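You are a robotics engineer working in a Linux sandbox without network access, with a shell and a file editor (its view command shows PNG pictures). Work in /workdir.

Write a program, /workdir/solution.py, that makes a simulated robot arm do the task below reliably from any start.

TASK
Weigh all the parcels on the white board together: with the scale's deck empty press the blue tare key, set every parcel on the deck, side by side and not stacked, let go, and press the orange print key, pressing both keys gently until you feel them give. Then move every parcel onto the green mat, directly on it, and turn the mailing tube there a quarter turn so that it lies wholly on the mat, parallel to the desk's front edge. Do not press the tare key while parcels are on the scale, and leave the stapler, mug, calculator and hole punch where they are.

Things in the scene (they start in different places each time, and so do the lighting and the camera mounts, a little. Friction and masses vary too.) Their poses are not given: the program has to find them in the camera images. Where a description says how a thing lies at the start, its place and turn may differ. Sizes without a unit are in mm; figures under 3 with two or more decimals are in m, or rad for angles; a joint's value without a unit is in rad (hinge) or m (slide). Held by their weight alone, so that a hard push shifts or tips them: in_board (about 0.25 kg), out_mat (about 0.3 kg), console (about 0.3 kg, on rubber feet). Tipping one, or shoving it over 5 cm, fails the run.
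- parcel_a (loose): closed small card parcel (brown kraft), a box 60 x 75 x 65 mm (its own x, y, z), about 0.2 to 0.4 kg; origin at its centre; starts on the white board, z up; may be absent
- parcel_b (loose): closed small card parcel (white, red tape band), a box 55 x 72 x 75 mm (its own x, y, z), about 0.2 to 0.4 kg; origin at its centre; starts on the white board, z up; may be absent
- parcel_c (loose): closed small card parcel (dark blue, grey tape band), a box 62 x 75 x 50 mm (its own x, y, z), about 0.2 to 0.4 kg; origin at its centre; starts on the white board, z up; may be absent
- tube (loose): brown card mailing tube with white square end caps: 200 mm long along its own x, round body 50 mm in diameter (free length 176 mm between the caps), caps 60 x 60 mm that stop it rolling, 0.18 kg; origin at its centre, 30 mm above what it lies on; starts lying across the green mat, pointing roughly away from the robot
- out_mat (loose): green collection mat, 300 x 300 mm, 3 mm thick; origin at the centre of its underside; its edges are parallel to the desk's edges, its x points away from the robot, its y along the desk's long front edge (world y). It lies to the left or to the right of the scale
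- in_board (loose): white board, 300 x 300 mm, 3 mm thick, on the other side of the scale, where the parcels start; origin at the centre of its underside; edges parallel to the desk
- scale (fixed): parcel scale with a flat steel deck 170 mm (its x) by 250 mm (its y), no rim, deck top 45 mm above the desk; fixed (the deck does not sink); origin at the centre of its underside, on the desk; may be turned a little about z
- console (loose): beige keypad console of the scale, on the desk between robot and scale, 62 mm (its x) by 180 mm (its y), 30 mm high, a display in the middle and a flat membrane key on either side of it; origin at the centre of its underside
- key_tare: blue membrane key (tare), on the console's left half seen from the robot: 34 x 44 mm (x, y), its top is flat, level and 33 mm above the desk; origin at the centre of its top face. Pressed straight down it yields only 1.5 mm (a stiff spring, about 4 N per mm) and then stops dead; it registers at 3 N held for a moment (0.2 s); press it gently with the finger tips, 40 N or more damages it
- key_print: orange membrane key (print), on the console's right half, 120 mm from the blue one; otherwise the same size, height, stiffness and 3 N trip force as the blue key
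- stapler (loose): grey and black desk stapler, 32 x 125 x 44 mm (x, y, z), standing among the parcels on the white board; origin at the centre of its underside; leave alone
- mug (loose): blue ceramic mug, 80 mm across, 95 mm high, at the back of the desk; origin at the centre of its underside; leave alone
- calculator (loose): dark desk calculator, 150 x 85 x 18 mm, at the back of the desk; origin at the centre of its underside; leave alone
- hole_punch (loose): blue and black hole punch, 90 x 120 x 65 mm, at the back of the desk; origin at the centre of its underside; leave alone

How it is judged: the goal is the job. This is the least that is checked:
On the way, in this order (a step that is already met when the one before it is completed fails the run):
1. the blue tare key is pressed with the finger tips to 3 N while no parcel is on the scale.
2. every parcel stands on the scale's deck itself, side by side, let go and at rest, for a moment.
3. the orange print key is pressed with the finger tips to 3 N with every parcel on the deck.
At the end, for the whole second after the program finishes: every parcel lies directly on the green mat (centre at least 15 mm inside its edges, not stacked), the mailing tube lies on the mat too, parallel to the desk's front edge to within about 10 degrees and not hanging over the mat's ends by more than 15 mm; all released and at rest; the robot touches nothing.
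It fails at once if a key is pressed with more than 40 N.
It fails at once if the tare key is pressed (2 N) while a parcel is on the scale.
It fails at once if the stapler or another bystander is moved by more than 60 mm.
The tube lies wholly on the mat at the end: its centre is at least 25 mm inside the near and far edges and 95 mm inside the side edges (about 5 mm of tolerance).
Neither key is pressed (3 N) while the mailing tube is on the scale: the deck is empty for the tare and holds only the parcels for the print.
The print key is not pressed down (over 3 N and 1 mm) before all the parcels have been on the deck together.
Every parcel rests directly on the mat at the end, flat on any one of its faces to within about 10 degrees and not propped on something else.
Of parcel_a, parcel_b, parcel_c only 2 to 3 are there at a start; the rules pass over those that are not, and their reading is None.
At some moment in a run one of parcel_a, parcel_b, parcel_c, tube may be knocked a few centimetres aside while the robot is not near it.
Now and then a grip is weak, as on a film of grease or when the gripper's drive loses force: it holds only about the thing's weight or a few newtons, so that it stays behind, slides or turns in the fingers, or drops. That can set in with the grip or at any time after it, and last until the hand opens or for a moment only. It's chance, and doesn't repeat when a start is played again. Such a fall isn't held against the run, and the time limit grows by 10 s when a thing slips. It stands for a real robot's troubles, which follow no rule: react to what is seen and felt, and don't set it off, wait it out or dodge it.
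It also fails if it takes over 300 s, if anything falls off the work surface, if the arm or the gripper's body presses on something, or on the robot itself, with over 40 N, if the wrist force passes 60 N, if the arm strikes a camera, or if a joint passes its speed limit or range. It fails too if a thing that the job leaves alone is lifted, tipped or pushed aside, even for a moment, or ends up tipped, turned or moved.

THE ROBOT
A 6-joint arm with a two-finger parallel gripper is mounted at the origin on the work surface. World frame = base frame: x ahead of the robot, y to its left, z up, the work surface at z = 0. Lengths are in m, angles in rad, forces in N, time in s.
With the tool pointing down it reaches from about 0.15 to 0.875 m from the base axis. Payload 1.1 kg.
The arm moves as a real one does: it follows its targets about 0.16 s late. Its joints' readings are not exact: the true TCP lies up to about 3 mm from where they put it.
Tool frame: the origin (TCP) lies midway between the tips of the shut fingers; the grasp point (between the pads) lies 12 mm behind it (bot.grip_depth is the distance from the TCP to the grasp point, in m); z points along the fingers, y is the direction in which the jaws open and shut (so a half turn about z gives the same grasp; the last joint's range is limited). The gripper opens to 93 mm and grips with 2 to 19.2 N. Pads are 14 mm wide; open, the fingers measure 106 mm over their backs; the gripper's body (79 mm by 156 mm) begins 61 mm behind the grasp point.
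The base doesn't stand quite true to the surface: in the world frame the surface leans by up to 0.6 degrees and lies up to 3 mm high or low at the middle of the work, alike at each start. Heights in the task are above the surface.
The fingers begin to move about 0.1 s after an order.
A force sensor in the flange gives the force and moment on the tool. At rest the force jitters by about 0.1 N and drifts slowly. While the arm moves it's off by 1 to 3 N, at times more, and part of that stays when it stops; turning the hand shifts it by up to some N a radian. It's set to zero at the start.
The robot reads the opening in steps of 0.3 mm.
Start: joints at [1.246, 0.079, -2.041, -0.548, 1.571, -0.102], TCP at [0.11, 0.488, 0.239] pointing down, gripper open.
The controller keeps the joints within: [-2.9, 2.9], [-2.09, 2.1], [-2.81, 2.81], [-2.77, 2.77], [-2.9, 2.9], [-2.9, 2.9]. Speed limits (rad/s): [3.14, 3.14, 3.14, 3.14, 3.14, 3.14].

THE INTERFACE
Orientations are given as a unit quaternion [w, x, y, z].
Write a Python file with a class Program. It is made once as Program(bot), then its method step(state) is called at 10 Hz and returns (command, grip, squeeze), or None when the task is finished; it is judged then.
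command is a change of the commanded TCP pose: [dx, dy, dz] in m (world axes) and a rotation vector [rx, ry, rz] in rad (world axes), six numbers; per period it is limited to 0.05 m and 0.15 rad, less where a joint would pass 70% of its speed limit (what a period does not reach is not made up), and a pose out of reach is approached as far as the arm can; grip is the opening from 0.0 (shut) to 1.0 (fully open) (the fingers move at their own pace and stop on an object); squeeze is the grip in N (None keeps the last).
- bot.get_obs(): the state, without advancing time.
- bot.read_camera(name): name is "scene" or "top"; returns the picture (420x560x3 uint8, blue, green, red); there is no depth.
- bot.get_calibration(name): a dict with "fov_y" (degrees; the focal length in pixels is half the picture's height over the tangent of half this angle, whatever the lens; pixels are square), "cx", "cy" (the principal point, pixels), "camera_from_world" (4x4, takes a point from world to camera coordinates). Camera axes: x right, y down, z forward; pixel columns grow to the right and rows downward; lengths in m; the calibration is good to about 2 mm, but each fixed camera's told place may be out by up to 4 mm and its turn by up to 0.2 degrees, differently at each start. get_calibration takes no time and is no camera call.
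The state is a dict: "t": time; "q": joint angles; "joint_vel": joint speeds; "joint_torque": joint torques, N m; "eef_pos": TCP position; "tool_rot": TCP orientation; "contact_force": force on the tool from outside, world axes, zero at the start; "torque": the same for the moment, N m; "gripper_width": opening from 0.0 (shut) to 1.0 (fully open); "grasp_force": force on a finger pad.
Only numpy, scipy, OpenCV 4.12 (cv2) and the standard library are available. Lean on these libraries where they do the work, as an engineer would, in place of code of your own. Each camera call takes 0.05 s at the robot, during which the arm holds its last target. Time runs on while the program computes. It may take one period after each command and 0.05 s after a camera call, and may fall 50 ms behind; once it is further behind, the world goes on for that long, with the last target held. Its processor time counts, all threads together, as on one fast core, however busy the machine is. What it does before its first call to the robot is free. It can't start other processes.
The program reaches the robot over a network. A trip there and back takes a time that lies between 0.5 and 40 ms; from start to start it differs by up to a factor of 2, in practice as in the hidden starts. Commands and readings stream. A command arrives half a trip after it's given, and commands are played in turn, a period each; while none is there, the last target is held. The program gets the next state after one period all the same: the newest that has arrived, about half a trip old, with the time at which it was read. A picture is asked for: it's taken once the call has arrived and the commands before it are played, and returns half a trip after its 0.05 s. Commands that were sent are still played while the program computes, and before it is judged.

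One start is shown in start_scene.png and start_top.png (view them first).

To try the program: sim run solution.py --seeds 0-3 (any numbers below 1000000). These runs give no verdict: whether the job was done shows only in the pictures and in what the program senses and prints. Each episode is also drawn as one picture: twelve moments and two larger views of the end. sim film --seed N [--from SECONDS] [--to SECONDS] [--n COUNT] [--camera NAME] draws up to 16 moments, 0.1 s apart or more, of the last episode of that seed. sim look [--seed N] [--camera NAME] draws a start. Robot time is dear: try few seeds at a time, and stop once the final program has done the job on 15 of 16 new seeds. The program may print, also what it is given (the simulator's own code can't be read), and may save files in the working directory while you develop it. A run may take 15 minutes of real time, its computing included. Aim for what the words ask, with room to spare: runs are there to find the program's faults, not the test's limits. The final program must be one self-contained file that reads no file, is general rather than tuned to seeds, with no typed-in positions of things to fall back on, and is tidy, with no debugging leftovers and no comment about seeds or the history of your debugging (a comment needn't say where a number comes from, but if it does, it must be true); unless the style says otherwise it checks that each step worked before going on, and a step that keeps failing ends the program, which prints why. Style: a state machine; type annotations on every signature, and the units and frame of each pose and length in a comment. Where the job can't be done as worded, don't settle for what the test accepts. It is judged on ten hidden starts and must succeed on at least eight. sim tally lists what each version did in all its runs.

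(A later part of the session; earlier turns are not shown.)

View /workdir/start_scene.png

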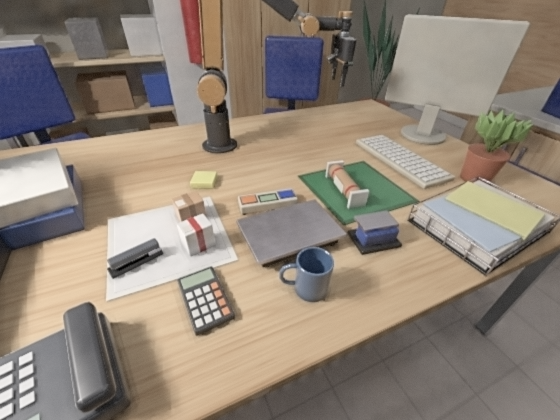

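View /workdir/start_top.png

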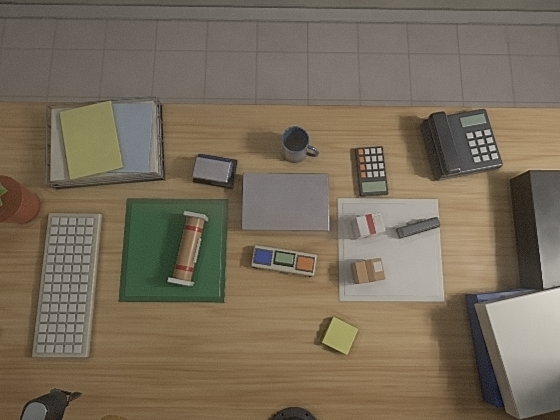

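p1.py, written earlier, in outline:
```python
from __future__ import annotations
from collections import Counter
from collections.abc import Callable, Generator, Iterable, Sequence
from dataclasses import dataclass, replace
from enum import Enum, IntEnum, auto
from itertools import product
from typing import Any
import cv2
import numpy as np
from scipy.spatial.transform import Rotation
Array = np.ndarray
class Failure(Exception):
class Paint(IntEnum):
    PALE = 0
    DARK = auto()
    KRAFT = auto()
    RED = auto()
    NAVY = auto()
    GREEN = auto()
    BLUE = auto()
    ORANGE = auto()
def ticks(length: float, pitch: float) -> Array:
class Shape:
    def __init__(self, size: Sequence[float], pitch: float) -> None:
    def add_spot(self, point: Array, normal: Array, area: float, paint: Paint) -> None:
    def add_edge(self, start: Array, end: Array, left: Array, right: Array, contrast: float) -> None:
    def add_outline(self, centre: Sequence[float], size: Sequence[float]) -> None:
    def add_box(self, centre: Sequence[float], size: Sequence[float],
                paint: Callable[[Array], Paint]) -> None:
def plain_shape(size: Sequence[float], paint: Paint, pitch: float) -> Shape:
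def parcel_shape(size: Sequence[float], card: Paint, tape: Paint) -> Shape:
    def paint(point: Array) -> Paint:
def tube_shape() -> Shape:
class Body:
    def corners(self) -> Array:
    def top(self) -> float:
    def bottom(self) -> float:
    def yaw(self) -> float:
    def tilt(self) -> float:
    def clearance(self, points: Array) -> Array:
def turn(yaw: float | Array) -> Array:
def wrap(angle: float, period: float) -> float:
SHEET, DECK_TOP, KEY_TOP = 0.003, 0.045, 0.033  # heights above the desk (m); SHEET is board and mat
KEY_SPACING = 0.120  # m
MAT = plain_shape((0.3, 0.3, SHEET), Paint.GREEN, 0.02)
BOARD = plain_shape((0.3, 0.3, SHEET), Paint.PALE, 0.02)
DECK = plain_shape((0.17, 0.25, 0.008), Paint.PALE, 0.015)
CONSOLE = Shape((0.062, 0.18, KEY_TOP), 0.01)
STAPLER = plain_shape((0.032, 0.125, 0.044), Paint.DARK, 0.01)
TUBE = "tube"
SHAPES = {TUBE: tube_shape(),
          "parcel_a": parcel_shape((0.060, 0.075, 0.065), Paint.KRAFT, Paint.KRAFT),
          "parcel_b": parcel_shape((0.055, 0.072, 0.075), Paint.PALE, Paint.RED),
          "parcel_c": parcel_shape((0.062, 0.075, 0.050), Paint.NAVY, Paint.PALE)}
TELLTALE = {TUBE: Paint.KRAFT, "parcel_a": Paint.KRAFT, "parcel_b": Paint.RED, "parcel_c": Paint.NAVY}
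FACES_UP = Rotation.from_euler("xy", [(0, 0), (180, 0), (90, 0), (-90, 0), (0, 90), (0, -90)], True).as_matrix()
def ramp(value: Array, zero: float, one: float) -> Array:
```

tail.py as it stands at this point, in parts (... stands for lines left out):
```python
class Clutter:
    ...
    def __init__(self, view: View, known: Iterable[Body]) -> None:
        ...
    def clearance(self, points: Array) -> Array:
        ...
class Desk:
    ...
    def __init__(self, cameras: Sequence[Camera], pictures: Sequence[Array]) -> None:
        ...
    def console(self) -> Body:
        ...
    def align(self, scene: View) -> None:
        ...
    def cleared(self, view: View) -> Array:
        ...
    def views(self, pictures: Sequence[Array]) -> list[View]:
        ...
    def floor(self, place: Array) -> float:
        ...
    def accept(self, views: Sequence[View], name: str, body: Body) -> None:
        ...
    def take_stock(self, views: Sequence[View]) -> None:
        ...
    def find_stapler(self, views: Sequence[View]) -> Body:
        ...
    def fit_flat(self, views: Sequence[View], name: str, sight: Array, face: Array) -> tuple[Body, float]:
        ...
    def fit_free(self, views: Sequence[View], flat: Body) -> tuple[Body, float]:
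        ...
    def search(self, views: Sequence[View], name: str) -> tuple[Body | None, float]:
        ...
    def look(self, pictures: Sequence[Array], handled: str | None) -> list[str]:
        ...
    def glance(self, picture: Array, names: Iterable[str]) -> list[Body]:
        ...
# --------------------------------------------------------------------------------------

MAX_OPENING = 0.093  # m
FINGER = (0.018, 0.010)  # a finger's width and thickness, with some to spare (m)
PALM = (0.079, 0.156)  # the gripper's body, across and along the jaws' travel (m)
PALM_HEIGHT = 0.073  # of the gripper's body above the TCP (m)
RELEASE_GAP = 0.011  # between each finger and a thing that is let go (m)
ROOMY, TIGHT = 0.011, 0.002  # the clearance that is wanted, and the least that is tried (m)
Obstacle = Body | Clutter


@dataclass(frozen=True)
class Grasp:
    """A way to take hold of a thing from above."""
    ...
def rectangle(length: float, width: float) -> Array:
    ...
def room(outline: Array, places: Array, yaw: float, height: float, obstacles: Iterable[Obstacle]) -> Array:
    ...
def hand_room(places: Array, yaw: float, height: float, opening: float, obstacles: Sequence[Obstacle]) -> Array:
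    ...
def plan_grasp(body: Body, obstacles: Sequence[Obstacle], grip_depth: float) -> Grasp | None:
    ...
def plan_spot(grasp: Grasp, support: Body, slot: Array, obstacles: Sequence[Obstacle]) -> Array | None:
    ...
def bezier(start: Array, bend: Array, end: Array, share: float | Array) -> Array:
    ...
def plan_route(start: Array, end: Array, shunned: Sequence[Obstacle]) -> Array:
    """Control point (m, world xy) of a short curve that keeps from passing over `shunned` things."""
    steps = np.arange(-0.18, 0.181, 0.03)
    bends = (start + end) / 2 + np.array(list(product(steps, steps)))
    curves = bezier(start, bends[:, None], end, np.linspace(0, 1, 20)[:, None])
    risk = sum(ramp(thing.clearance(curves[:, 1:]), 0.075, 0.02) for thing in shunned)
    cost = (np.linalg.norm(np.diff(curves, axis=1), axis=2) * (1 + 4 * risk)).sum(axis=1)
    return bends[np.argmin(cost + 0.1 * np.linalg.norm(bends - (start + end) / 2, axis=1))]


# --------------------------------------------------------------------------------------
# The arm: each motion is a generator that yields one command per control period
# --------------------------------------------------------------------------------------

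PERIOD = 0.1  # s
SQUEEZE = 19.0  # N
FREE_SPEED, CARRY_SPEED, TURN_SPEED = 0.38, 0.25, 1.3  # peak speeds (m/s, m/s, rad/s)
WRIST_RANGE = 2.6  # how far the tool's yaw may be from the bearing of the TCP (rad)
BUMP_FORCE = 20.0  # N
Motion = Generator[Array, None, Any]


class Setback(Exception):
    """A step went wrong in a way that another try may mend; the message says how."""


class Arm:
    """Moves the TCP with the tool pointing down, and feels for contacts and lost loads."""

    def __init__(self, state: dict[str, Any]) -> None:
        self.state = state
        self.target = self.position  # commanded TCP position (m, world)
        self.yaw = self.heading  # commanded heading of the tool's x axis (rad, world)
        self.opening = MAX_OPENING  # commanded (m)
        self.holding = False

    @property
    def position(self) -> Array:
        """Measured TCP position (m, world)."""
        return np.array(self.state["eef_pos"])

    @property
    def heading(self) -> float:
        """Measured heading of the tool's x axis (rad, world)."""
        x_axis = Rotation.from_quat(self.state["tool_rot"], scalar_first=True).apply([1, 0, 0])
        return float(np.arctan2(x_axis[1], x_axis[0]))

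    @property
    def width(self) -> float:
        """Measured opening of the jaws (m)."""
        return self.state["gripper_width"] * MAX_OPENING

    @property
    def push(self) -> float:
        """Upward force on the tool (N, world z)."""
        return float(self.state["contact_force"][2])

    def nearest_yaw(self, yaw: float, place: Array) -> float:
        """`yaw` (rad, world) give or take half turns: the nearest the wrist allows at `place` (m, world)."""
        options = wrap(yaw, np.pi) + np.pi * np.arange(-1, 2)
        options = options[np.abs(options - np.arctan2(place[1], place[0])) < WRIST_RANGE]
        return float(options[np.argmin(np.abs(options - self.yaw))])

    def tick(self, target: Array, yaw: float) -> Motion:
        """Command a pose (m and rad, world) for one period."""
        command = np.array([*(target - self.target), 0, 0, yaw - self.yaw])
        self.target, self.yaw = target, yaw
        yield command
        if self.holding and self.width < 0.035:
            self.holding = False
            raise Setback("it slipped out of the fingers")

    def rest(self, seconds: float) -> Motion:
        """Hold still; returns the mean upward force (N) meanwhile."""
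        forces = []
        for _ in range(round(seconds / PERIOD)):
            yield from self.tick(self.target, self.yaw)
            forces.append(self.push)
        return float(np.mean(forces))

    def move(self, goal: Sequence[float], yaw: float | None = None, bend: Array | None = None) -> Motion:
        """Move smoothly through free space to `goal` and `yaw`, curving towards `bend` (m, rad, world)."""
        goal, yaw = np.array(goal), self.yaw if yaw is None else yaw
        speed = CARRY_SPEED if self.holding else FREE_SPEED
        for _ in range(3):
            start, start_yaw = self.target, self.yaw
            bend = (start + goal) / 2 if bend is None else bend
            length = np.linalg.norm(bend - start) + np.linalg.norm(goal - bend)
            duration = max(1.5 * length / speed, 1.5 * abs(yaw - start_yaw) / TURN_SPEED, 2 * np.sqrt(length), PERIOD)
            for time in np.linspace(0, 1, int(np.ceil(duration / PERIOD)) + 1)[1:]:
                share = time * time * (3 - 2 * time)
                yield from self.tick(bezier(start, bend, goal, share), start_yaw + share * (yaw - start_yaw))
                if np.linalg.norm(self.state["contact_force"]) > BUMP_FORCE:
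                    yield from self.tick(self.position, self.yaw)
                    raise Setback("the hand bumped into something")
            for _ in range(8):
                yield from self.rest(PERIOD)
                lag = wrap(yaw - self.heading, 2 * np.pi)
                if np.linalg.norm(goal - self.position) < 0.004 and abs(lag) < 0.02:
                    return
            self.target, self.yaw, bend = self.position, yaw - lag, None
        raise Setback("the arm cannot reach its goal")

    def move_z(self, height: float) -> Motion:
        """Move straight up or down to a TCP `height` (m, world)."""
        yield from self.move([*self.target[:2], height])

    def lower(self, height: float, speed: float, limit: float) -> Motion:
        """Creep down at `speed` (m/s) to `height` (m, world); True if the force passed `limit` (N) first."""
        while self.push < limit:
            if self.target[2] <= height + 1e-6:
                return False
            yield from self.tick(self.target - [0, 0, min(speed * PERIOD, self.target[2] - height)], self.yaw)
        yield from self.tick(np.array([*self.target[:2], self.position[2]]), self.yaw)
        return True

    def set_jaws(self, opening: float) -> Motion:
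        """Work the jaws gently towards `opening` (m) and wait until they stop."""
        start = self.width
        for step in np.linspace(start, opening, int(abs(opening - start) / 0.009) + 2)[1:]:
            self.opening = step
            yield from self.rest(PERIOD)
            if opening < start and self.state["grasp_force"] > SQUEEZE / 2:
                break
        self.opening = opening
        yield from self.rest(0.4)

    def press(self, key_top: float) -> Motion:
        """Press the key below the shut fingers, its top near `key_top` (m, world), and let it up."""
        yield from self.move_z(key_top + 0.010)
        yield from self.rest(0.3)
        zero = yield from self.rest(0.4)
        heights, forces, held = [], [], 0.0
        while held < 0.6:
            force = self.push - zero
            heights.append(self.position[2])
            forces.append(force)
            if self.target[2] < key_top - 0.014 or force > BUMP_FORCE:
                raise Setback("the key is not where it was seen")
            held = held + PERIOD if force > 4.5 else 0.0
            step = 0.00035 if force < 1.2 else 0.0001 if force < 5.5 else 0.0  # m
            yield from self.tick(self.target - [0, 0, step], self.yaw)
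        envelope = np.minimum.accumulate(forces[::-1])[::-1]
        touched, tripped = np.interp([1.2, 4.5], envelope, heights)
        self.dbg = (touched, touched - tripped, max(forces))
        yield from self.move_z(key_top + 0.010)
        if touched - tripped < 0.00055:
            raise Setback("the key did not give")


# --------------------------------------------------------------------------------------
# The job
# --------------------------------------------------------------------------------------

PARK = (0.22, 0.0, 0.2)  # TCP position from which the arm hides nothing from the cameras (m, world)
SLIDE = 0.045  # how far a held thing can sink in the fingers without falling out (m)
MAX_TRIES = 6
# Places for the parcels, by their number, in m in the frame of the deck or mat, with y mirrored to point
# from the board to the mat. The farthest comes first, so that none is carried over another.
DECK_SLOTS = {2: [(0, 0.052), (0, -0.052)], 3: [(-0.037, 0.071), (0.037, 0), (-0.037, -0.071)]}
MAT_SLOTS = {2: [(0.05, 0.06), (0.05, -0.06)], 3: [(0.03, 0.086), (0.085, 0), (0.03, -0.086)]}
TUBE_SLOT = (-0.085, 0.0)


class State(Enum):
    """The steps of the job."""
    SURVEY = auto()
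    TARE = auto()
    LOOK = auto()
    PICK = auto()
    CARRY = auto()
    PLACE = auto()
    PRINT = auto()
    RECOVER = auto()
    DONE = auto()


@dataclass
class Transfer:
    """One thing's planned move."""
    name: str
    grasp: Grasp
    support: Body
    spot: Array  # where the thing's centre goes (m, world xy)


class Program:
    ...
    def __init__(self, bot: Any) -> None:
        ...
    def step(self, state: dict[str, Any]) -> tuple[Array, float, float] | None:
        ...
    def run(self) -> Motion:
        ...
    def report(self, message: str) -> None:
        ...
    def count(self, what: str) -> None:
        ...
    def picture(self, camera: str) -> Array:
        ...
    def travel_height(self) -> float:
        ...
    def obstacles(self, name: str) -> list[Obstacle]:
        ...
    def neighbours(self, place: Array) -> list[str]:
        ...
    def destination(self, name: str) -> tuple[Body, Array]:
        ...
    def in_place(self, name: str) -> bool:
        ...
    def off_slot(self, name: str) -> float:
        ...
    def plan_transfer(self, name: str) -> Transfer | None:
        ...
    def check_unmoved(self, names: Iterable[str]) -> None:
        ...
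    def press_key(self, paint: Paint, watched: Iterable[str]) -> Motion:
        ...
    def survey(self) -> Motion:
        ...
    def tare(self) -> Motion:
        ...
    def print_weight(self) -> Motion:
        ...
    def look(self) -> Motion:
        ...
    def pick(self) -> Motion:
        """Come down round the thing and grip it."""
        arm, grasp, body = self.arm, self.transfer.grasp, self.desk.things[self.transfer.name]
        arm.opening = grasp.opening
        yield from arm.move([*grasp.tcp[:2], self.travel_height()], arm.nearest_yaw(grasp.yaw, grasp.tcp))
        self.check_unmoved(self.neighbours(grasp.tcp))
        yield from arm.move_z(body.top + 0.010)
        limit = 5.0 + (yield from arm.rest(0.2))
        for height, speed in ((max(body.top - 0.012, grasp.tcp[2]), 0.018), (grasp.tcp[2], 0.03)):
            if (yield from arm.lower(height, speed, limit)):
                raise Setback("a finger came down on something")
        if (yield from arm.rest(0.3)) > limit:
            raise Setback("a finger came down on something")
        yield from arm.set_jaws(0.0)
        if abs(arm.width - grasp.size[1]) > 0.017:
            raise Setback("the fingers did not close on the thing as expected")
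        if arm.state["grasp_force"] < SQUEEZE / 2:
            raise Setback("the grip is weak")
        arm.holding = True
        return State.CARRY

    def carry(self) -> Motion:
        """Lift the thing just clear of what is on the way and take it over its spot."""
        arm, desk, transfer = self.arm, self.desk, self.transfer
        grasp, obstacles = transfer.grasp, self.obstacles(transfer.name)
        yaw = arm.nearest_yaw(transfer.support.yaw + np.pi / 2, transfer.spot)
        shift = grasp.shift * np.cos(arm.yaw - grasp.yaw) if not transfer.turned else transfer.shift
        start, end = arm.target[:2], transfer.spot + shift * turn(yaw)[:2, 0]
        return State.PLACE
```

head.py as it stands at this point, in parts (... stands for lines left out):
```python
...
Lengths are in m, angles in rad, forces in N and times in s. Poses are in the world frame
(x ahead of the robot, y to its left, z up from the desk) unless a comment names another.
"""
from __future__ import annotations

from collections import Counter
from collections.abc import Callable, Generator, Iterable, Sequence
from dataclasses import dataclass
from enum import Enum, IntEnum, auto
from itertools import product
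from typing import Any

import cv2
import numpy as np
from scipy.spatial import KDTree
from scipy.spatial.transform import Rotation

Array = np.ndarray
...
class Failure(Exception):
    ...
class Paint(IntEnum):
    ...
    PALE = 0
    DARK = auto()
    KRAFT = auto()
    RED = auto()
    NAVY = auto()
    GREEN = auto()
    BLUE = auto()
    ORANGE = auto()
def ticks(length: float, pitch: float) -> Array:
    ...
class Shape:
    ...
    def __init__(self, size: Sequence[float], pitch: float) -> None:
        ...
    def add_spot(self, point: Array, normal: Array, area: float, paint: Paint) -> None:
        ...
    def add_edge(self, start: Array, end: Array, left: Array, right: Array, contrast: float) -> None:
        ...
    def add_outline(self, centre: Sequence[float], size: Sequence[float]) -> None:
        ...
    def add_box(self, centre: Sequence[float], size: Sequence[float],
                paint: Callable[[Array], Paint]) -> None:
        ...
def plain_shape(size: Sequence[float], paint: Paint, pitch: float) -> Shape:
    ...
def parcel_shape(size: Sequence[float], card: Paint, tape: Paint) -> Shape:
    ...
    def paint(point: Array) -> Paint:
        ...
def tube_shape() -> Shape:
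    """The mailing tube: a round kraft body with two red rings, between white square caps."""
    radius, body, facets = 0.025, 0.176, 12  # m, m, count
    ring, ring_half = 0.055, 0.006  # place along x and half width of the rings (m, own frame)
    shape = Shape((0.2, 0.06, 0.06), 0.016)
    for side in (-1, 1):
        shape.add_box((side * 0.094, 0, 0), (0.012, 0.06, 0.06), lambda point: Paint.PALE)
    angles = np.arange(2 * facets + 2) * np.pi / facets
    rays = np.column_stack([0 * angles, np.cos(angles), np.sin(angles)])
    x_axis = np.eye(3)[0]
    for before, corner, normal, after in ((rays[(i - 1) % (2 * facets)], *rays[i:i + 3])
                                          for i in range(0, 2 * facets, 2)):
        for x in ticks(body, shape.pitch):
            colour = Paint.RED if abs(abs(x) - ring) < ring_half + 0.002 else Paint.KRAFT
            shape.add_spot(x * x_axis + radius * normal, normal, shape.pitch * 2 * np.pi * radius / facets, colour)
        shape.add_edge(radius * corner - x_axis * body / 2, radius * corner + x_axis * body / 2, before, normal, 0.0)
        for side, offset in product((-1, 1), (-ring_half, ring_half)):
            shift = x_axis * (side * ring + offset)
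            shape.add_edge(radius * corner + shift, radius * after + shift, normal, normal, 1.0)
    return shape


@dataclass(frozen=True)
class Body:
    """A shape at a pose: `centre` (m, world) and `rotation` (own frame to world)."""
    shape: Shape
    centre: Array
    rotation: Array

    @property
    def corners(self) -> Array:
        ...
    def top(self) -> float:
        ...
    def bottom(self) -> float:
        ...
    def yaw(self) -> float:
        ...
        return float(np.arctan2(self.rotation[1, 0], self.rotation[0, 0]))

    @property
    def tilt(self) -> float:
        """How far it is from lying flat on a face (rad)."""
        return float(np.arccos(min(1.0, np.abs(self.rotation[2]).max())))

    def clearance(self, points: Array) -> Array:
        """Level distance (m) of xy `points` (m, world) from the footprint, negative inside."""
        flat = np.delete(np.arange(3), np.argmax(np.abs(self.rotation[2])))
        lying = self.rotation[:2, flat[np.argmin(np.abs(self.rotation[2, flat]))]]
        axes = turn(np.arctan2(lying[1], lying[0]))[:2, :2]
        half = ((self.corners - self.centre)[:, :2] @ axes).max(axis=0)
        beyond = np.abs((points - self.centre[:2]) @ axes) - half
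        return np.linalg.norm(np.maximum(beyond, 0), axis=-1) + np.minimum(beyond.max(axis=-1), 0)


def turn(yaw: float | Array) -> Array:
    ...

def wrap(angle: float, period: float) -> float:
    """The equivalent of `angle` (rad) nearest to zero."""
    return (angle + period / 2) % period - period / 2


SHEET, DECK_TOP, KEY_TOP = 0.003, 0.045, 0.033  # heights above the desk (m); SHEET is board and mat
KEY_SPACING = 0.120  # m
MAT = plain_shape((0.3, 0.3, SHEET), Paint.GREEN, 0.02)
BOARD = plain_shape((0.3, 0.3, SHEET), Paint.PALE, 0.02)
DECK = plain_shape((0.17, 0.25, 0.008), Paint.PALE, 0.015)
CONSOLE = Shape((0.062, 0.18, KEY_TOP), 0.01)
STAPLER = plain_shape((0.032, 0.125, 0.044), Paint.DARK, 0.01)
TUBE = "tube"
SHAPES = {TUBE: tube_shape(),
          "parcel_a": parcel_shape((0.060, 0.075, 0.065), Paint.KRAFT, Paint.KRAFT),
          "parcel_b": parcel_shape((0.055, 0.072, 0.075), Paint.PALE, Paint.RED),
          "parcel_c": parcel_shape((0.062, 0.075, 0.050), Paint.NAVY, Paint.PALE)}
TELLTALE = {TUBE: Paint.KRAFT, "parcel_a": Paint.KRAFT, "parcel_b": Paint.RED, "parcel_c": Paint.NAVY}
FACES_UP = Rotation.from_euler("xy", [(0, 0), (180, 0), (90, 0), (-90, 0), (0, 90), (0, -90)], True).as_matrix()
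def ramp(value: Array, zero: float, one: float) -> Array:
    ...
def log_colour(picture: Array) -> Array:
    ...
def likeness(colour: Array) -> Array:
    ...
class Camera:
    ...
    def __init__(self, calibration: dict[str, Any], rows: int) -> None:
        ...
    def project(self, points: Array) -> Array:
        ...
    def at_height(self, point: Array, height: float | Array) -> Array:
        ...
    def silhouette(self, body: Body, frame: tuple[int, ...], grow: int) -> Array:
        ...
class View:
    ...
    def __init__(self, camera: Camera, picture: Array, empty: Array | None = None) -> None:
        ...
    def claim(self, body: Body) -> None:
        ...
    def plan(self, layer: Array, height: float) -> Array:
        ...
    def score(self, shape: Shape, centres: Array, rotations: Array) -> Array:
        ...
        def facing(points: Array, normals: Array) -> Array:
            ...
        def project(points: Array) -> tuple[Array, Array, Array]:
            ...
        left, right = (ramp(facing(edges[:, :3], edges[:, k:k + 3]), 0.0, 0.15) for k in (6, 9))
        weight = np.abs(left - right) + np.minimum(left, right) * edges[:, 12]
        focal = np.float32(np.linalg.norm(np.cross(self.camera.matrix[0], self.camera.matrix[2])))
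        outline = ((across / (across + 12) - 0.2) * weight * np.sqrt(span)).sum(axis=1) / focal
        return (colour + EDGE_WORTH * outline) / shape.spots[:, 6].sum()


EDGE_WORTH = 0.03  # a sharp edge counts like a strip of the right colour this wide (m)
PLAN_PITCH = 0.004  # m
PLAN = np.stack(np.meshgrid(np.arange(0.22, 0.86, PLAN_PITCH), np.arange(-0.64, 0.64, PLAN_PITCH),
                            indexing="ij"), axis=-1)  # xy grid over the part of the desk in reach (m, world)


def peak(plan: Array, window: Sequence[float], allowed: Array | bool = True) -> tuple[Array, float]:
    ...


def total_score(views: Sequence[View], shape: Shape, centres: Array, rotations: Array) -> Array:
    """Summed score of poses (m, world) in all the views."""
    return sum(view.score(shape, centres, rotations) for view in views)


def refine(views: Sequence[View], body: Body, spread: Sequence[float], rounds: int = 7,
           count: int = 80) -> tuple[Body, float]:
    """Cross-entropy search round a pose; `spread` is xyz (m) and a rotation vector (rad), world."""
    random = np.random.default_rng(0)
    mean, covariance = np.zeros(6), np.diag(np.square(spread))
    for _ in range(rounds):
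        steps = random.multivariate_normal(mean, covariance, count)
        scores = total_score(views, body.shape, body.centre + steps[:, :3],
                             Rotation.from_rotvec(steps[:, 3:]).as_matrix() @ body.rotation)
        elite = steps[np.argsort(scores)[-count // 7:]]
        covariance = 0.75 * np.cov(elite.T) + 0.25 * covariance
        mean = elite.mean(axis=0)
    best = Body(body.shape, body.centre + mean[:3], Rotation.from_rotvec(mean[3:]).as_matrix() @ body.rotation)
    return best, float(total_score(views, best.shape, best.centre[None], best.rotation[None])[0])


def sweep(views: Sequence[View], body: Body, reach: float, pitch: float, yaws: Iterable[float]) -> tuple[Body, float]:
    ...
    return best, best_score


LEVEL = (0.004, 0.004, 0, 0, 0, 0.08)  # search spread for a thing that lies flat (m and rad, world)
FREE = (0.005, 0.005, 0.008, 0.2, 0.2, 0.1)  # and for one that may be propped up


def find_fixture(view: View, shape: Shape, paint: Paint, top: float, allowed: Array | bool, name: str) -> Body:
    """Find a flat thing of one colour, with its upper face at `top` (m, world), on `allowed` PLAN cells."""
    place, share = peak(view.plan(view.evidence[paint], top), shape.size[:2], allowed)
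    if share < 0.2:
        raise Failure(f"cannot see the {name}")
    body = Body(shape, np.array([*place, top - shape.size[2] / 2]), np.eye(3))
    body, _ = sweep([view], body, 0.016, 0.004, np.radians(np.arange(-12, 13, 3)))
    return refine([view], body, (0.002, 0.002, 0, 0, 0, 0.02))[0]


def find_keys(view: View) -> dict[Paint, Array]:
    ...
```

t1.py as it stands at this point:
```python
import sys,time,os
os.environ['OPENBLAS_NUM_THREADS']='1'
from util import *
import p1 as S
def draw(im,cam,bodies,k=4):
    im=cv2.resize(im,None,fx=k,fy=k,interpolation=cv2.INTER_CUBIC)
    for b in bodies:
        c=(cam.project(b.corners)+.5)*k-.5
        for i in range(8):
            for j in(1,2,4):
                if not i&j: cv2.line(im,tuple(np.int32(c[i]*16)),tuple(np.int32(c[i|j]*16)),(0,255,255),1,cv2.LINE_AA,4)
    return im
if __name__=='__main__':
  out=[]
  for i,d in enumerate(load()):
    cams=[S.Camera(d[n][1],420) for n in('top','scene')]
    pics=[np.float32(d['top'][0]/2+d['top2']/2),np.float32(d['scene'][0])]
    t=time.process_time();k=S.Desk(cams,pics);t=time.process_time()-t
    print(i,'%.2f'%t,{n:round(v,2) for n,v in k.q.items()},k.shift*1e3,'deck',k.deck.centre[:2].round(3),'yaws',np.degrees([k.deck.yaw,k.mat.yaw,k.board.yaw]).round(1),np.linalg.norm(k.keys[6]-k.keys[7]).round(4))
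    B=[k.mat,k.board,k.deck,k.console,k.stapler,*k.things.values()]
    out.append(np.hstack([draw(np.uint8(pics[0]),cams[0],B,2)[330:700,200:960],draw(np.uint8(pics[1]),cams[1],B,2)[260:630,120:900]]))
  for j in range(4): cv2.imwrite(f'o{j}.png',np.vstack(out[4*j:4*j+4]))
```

```bash
cd /workdir; python3 - <<'E'
h=open('head.py').read();t=open('tail.py').read()
t=t[:t.index("    def carry(self)")]+'''    def carry(self) -> Motion:
        """Lift the thing just clear of what is on the way and take it over its spot."""
        arm, transfer = self.arm, self.transfer
        grasp, obstacles = transfer.grasp, self.obstacles(transfer.name) + transfer.intruders
        yaw = arm.nearest_yaw(transfer.support.yaw + np.pi / 2, transfer.spot)
        start, end = arm.target[:2], transfer.spot + grasp.shift * turn(yaw)[:2, 0]
        bend = plan_route(start, end, [thing for thing in obstacles if thing is not self.desk.deck])
        height = max(arm.target[2], carry_height(grasp, (start, bend, end), (arm.yaw, yaw), obstacles))
        yield from arm.move_z(height)
        yield from arm.move([*end, height], yaw, np.array([*bend, height]))
        return State.PLACE

    def place(self) -> Motion:
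        """Set the thing down by feel, let go and rise."""
        arm, transfer = self.arm, self.transfer
        grasp, support = transfer.grasp, transfer.support
        if not transfer.intruders:
            others = [name for name in self.neighbours(transfer.spot) if name != transfer.name]
            transfer.intruders = self.desk.glance(self.picture("scene"), others)
            if transfer.intruders:
                self.report("something has been knocked aside near the spot")
                obstacles = self.obstacles(transfer.name) + transfer.intruders
                spot = plan_spot(grasp, *self.destination(transfer.name), obstacles)
                transfer.spot = transfer.spot if spot is None else spot
                return State.CARRY
        landing = support.top + grasp.lift
        yield from arm.move_z(min(arm.target[2], landing + SLIDE))
        limit = 3.5 + (yield from arm.rest(0.3))
        if not (yield from arm.lower(landing + 0.004, 0.022, limit)):
            if not (yield from arm.lower(landing - 0.010, 0.008, limit)):
                self.report("felt no surface; the next look will tell how it lies")
        yield from arm.rest(0.2)
        self.dbg = arm.position[2] - landing
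        arm.holding = False
        yield from arm.set_jaws(min(arm.width + 2 * RELEASE_GAP, MAX_OPENING))
        yield from arm.move_z(max(self.travel_height(), support.top + 0.11))
        return State.LOOK

    def recover(self) -> Motion:
        """Get the hand clear: carry on higher up if it still holds its load, otherwise look again."""
        arm = self.arm
        yield from arm.rest(0.3)
        if arm.holding:
            yield from arm.move_z(arm.target[2] + 0.03)
            return State.CARRY
        if arm.opening < arm.width - 0.005:
            yield from arm.set_jaws(min(arm.width + 2 * RELEASE_GAP, MAX_OPENING))
        yield from arm.move_z(max(arm.target[2], self.travel_height() + 0.02))
        return State.LOOK
'''
t=t.replace('''        arm.opening = grasp.opening
        yield from arm.move([*grasp.tcp[:2], self.travel_height()], arm.nearest_yaw(grasp.yaw, grasp.tcp))
''','''        yaw = arm.nearest_yaw(grasp.yaw, grasp.tcp)
        self.transfer.grasp = replace(grasp, yaw=yaw, shift=grasp.shift * np.cos(yaw - grasp.yaw))
        arm.opening = grasp.opening
        yield from arm.move([*grasp.tcp[:2], self.travel_height()], yaw)
''')
t=t.replace('''    spot: Array  # where the thing's centre goes (m, world xy)
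''','''    spot: Array  # where the thing's centre goes (m, world xy)
    intruders: list[Body] = field(default_factory=list)  # new poses of things knocked since the look
''')
t=t.replace('''        yield from arm_dummy''','')
t=t.replace('''        yield from self.tick(np.array([*self.target[:2], self.position[2]]), self.yaw)
''','''        yield from self.tick(self.target + [0, 0, speed * LAG], self.yaw)
''').replace('''PERIOD = 0.1  # s
''','''PERIOD = 0.1  # s
LAG = 0.25  # from a command to the reading that shows it (s)
''')
t=t.replace('''SLIDE = 0.045  # how far a held thing can sink in the fingers without falling out (m)
''','').replace('''ROOMY, TIGHT =''','''SLIDE = 0.045  # how far a held thing can sink in the fingers without falling out (m)
ROOMY, TIGHT =''')
t=t.replace('''    return bends[np.argmin(cost + 0.1 * np.linalg.norm(bends - (start + end) / 2, axis=1))]
''','''    return bends[np.argmin(cost + 0.1 * np.linalg.norm(bends - (start + end) / 2, axis=1))]


def carry_height(grasp: Grasp, route: Sequence[Array], yaws: Sequence[float], obstacles: Sequence[Obstacle]) -> float:
    """Lowest safe TCP height (m, world) along a `bezier` route (m, world xy) between two yaws (rad, world)."""
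    outline = np.vstack([rectangle(*grasp.size[:2]) - [grasp.shift, 0],
                         rectangle(FINGER[0], grasp.size[1] + 2 * FINGER[1])])
    shares = np.linspace(0, 1, 25)[:, None]
    rotations = turn(yaws[0] + shares[:, 0] * (yaws[1] - yaws[0]))[:, :2, :2]
    swept = bezier(*route, shares)[:, None] + outline @ rotations.transpose(0, 2, 1)
    needs = [SHEET + SLIDE]
    for thing in obstacles:
        loose = isinstance(thing, Body) and thing.shape in SHAPES.values()
        margin = (0.005 if loose else 0.015) + 0.015 * np.sin(np.pi * shares)
        if np.any(thing.clearance(swept) < margin):
            needs.append(thing.top + (0.02 if loose else SLIDE + 0.005))
    return max(needs) + grasp.lift
''')
h=h.replace("from dataclasses import dataclass\n","from dataclasses import dataclass, field, replace\n").replace("from typing import","from operator import itemgetter\nfrom typing import")
h=h.replace('''    def clearance(self, points: Array) -> Array:
        """Level distance (m) of xy `points` (m, world) from the footprint''','''    def laid_flat(self, floor: float) -> Body:
        """The body let down on its lowest face, on a surface at height `floor` (m, world)."""
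        axis = np.argmax(np.abs(self.rotation[2]))
        righting, _ = Rotation.align_vectors([0, 0, np.sign(self.rotation[2, axis])], self.rotation[:, axis])
        centre = np.array([*self.centre[:2], floor + self.shape.size[axis] / 2])
        return Body(self.shape, centre, righting.as_matrix() @ self.rotation)

    def clearance(self, points: Array) -> Array:
        """Level distance (m) of xy `points` (m, world) from the footprint''')
h=h.replace("@dataclass(frozen=True)\nclass Body","@dataclass(frozen=True, eq=False)\nclass Body")
h=h.replace('''def refine(''','''def match(views: Sequence[View], body: Body) -> float:
    """Summed score of one pose in all the views."""
    return float(total_score(views, body.shape, body.centre[None], body.rotation[None])[0])


def sightings(view: View, name: str, allowed: Array | bool) -> list[Array]:
    """Up to three points (m, world) on the top camera's lines of sight to where a thing may be."""
    height, window = 0.06, 0.12 if name == TUBE else 0.05  # m
    plan = view.plan(view.evidence[TELLTALE[name]].clip(0) + 0.15 * view.change, height)
    points, least = [], 0.03
    for _ in range(3):
        place, share = peak(plan, (window, window), allowed)
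        if share < least:
            break
        points.append(np.array([*place, height]))
        allowed = allowed & (np.linalg.norm(PLAN - place, axis=-1) > window)
        least = max(least, 0.4 * share)
    return points


def refine(''')
h=h.replace("return best, float(total_score(views, best.shape, best.centre[None], best.rotation[None])[0])","return best, match(views, best)")
# gather the vision constants at the head of their section
a=h.index("EDGE_WORTH = 0.03");b=h.index("def peak(");c1=h[a:b];h=h[:a]+h[b:]
a=h.index("LEVEL = (");b=h.index("def find_fixture");c2=h[a:b];h=h[:a]+h[b:]
h=h.replace("def ramp(",'CAMERAS = ("top", "scene")\n'+c1.rstrip()+"\n"+c2.rstrip()+'''
MIN_FIRST_MATCH, MIN_MATCH = 0.18, 0.14  # least score for a thing to exist, and to be seen again
MAX_TILT = np.radians(8)  # of a thing that counts as lying flat (rad)


def ramp(''')
h=h.replace("radius, body, facets = 0.025,","radius, body, facets = TUBE_DIAMETER / 2,").replace("KEY_SPACING = 0.120  # m\n","KEY_SPACING, TUBE_DIAMETER = 0.120, 0.050  # m\n")
open('solution.py','w').write(h+t)
E
cat > dev.py <<'E'
"""Builds run.py = solution.py + recording hooks (+ optional extra file)."""
import sys
s=open('solution.py').read()+'''

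import pickle, time as _time, os as _os
_P=Program
class Program(_P):
    def __init__(s,bot):
        super().__init__(bot); s.rec=[]; s.trace=[]; s.id='%.1f'%_time.time(); s.st=''
        s.cal=[bot.get_calibration(n) for n in CAMERAS]
    def picture(s,c):
        p=super().picture(c); s.rec.append((s.arm.state['t'],c,np.uint8(p+.5),s.transfer.name if s.transfer else None)); return p
    def step(s,st):
        r=super().step(st); s.trace.append((st,s.arm.target,s.arm.holding,s.arm.opening))
        if r is None:
            pickle.dump((s.cal,s.rec,s.trace),open('/workdir/rec/%s.pkl'%s.id,'wb')); print('rec',s.id)
            d=s.desk
            print('final',{n:((b.centre-d.mat.centre)*1e3).round().tolist()+[round(np.degrees(b.yaw))] for n,b in d.things.items()})
        return r
    def press_key(s,*a):
        yield from super().press_key(*a); print('         key z %.4f give %.5f F %.1f'%s.arm.dbg)
    def look(s):
        tr=s.transfer
        r=yield from super().look()
        if tr:
            b=s.desk.things[tr.name]
            print('         %s err'%tr.name,((b.centre[:2]-tr.spot)*1e3).round(1),'dz %.1f'%(getattr(s,'dbg',0)*1e3),'bottom %.0f tilt %.0f'%(b.bottom*1e3,np.degrees(b.tilt)),'up',b.rotation[2].round(1),'m',np.round(s.desk.matches[tr.name],2),'open %.0f shift %.0f'%(tr.grasp.opening*1e3,tr.grasp.shift*1e3))
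        return r
'''
for f in sys.argv[1:]: s+=open(f).read()
open('run.py','w').write(s)
E
mkdir -p rec; sed -i 's/import p1 as S/import solution as S/; s/k.q.items()/k.matches.items()/; s/round(v,2)/round(sum(v),2)/; s/,k.shift\*1e3//' t1.py; python3 t1.py && python3 dev.py && time sim run run.py --seeds 0,3
```

```text
0 0.61 {'tube': 0.58, 'parcel_a': 0.62, 'parcel_b': 0.49, 'parcel_c': 0.74} deck [ 0.618 -0.005] yaws [ 0.7 -0.2  0. ] 0.1195
1 0.60 {'tube': 0.58, 'parcel_a': 0.6, 'parcel_b': 0.42, 'parcel_c': 0.69} deck [0.637 0.002] yaws [ 1.2 -0.3 -0.7] 0.1201
2 0.60 {'tube': 0.34, 'parcel_b': 0.34, 'parcel_c': 0.77} deck [0.635 0.05 ] yaws [-0.4 -0.1 -0.5] 0.12
3 0.59 {'tube': 0.62, 'parcel_a': 0.76, 'parcel_b': 0.41, 'parcel_c': 0.77} deck [0.592 0.058] yaws [-1.1 -0.3  0.2] 0.1196
4 0.64 {'tube': 0.59, 'parcel_a': 0.76, 'parcel_c': 0.75} deck [0.647 0.011] yaws [ 0.5 -0.  -0.3] 0.1193
5 0.59 {'tube': 0.43, 'parcel_a': 0.62, 'parcel_b': 0.41, 'parcel_c': 0.72} deck [0.606 0.043] yaws [ 1.9 -0.1 -0.5] 0.1201
6 0.54 {'tube': 0.66, 'parcel_a': 0.77, 'parcel_b': 0.34, 'parcel_c': 0.77} deck [0.622 0.008] yaws [-2.   0.1 -0.2] 0.1199
7 0.61 {'tube': 0.63, 'parcel_a': 0.79, 'parcel_c': 0.72} deck [0.653 0.026] yaws [-1.4  0.1 -0.4] 0.12
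8 0.58 {'tube': 0.59, 'parcel_a': 0.81, 'parcel_b': 0.43, 'parcel_c': 0.56} deck [0.646 0.006] yaws [-1.7 -0.  -0.4] 0.1201
9 0.68 {'tube': 0.59, 'parcel_a': 0.7, 'parcel_b': 0.25} deck [0.59 0.06] yaws [-0.6 -0.2  0.2] 0.1196
10 0.56 {'tube': 0.62, 'parcel_a': 0.71, 'parcel_b': 0.3, 'parcel_c': 0.57} deck [0.612 0.04 ] yaws [ 1.4 -0.5 -0.1] 0.1195
11 0.63 {'tube': 0.54, 'parcel_b': 0.42, 'parcel_c': 0.82} deck [0.605 0.062] yaws [-3.2  0.1  0.3] 0.12
12 0.56 {'tube': 0.58, 'parcel_a': 0.77, 'parcel_b': 0.39, 'parcel_c': 0.68} deck [0.656 0.051] yaws [-1.5  0.3 -0.2] 0.1201
13 0.65 {'tube': 0.63, 'parcel_a': 0.7, 'parcel_c': 0.77} deck [0.638 0.057] yaws [-0.9  0.3  1.1] 0.1201
14 0.59 {'tube': 0.56, 'parcel_a': 0.67, 'parcel_b': 0.46, 'parcel_c': 0.61} deck [0.623 0.04 ] yaws [-0.1  0.  -0. ] 0.1197
15 0.55 {'tube': 0.54, 'parcel_a': 0.68, 'parcel_b': 0.5, 'parcel_c': 0.64} deck [ 0.603 -0.012] yaws [ 2.1 -0.   0.4] 0.1198
seed 0: ran (19.3 s, 0.53 s of it while the program computed)
  peaks (forces smoothed over 0.04 s; joint_speed as a share of its limit): {'wrist_N': 6.34, 'joint_speed': 0.52}
  printed:
       0.1 s  found parcel_b, parcel_c, parcel_a and the tube
             key z 0.0300 give 0.00087 F 6.0
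      11.4 s  pressed the tare key
      12.7 s  moving parcel_b to the deck
      14.5 s  PICK: the hand bumped into something
      15.0 s  RECOVER: the hand bumped into something
      15.5 s  RECOVER: the hand bumped into something
      16.0 s  RECOVER: the hand bumped into something
      16.5 s  RECOVER: the hand bumped into something
      17.0 s  RECOVER: the hand bumped into something
      17.5 s  RECOVER: the hand bumped into something
      18.0 s  RECOVER: the hand bumped into something
      18.0 s  giving up: RECOVER (the hand bumped into something) keeps failing
    rec 1799218191.8
    final {'tube': [-4.0, -21.0, 32.0, 18], 'parcel_a': [131.0, 686.0, 34.0, -8], 'parcel_b': [123.0, 524.0, 39.0, 9], 'parcel_c': [-16.0, 529.0, 26.0, 22]}
seed 3: ran (147.32 s, 5.02 s of it while the program computed)
  peaks (forces smoothed over 0.04 s; joint_speed as a share of its limit): {'wrist_N': 9.08, 'joint_speed': 0.47}
  printed:
       0.1 s  found parcel_c, parcel_b, parcel_a and the tube
             key z 0.0298 give 0.00088 F 7.1
      11.4 s  pressed the tare key
      12.6 s  moving parcel_c to the deck
      29.0 s  moving parcel_b to the deck
             parcel_c err [0.9 2. ] dz 2.2 bottom 45 tilt 0 up [-0. -0.  1.] m [0.38 0.39] open 93 shift 0
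      46.1 s  moving parcel_a to the deck
             parcel_b err [1.1 1.4] dz 1.9 bottom 45 tilt 0 up [ 0. -0.  1.] m [0.28 0.4 ] open 87 shift -0
             parcel_a err [1.1 1.1] dz 2.4 bottom 45 tilt 0 up [0. 0. 1.] m [0.36 0.44] open 92 shift 0
             key z 0.0298 give 0.00097 F 6.1
      74.7 s  pressed the print key
      75.9 s  moving tube to the mat
      92.8 s  moving parcel_c to the mat
             tube err [ 3.3 -3.4] dz 0.7 bottom 3 tilt 0 up [0. 0. 1.] m [0.34 0.28] open 82 shift 0
     110.3 s  moving parcel_b to the mat
             parcel_c err [3.1 2.1] dz 1.6 bottom 3 tilt 0 up [0. 0. 1.] m [0.38 0.37] open 93 shift 0
     128.0 s  moving parcel_a to the mat
             parcel_b err [2.7 1.8] dz 1.7 bottom 3 tilt 0 up [0. 0. 1.] m [0.35 0.43] open 87 shift 0
             parcel_a err [1.5 0.6] dz 1.7 bottom 3 tilt 0 up [ 0. -0.  1.] m [0.35 0.36] open 92 shift 0
     145.2 s  the job is done
    rec 1799218191.8
    final {'tube': [-82.0, -3.0, 32.0, 89], 'parcel_a': [31.0, -86.0, 34.0, -1], 'parcel_b': [88.0, 1.0, 39.0, -3], 'parcel_c': [34.0, 87.0, 26.0, 0]}
seed 0 drawn, picture: /workdir/pics/film_19_0.png
seed 3 drawn, picture: /workdir/pics/film_19_3.png
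2 run

real	1m50.477s
user	0m0.033s
sys	0m0.004s
```

View /workdir/pics/film_19_0.png

View /workdir/pics/film_19_3.png

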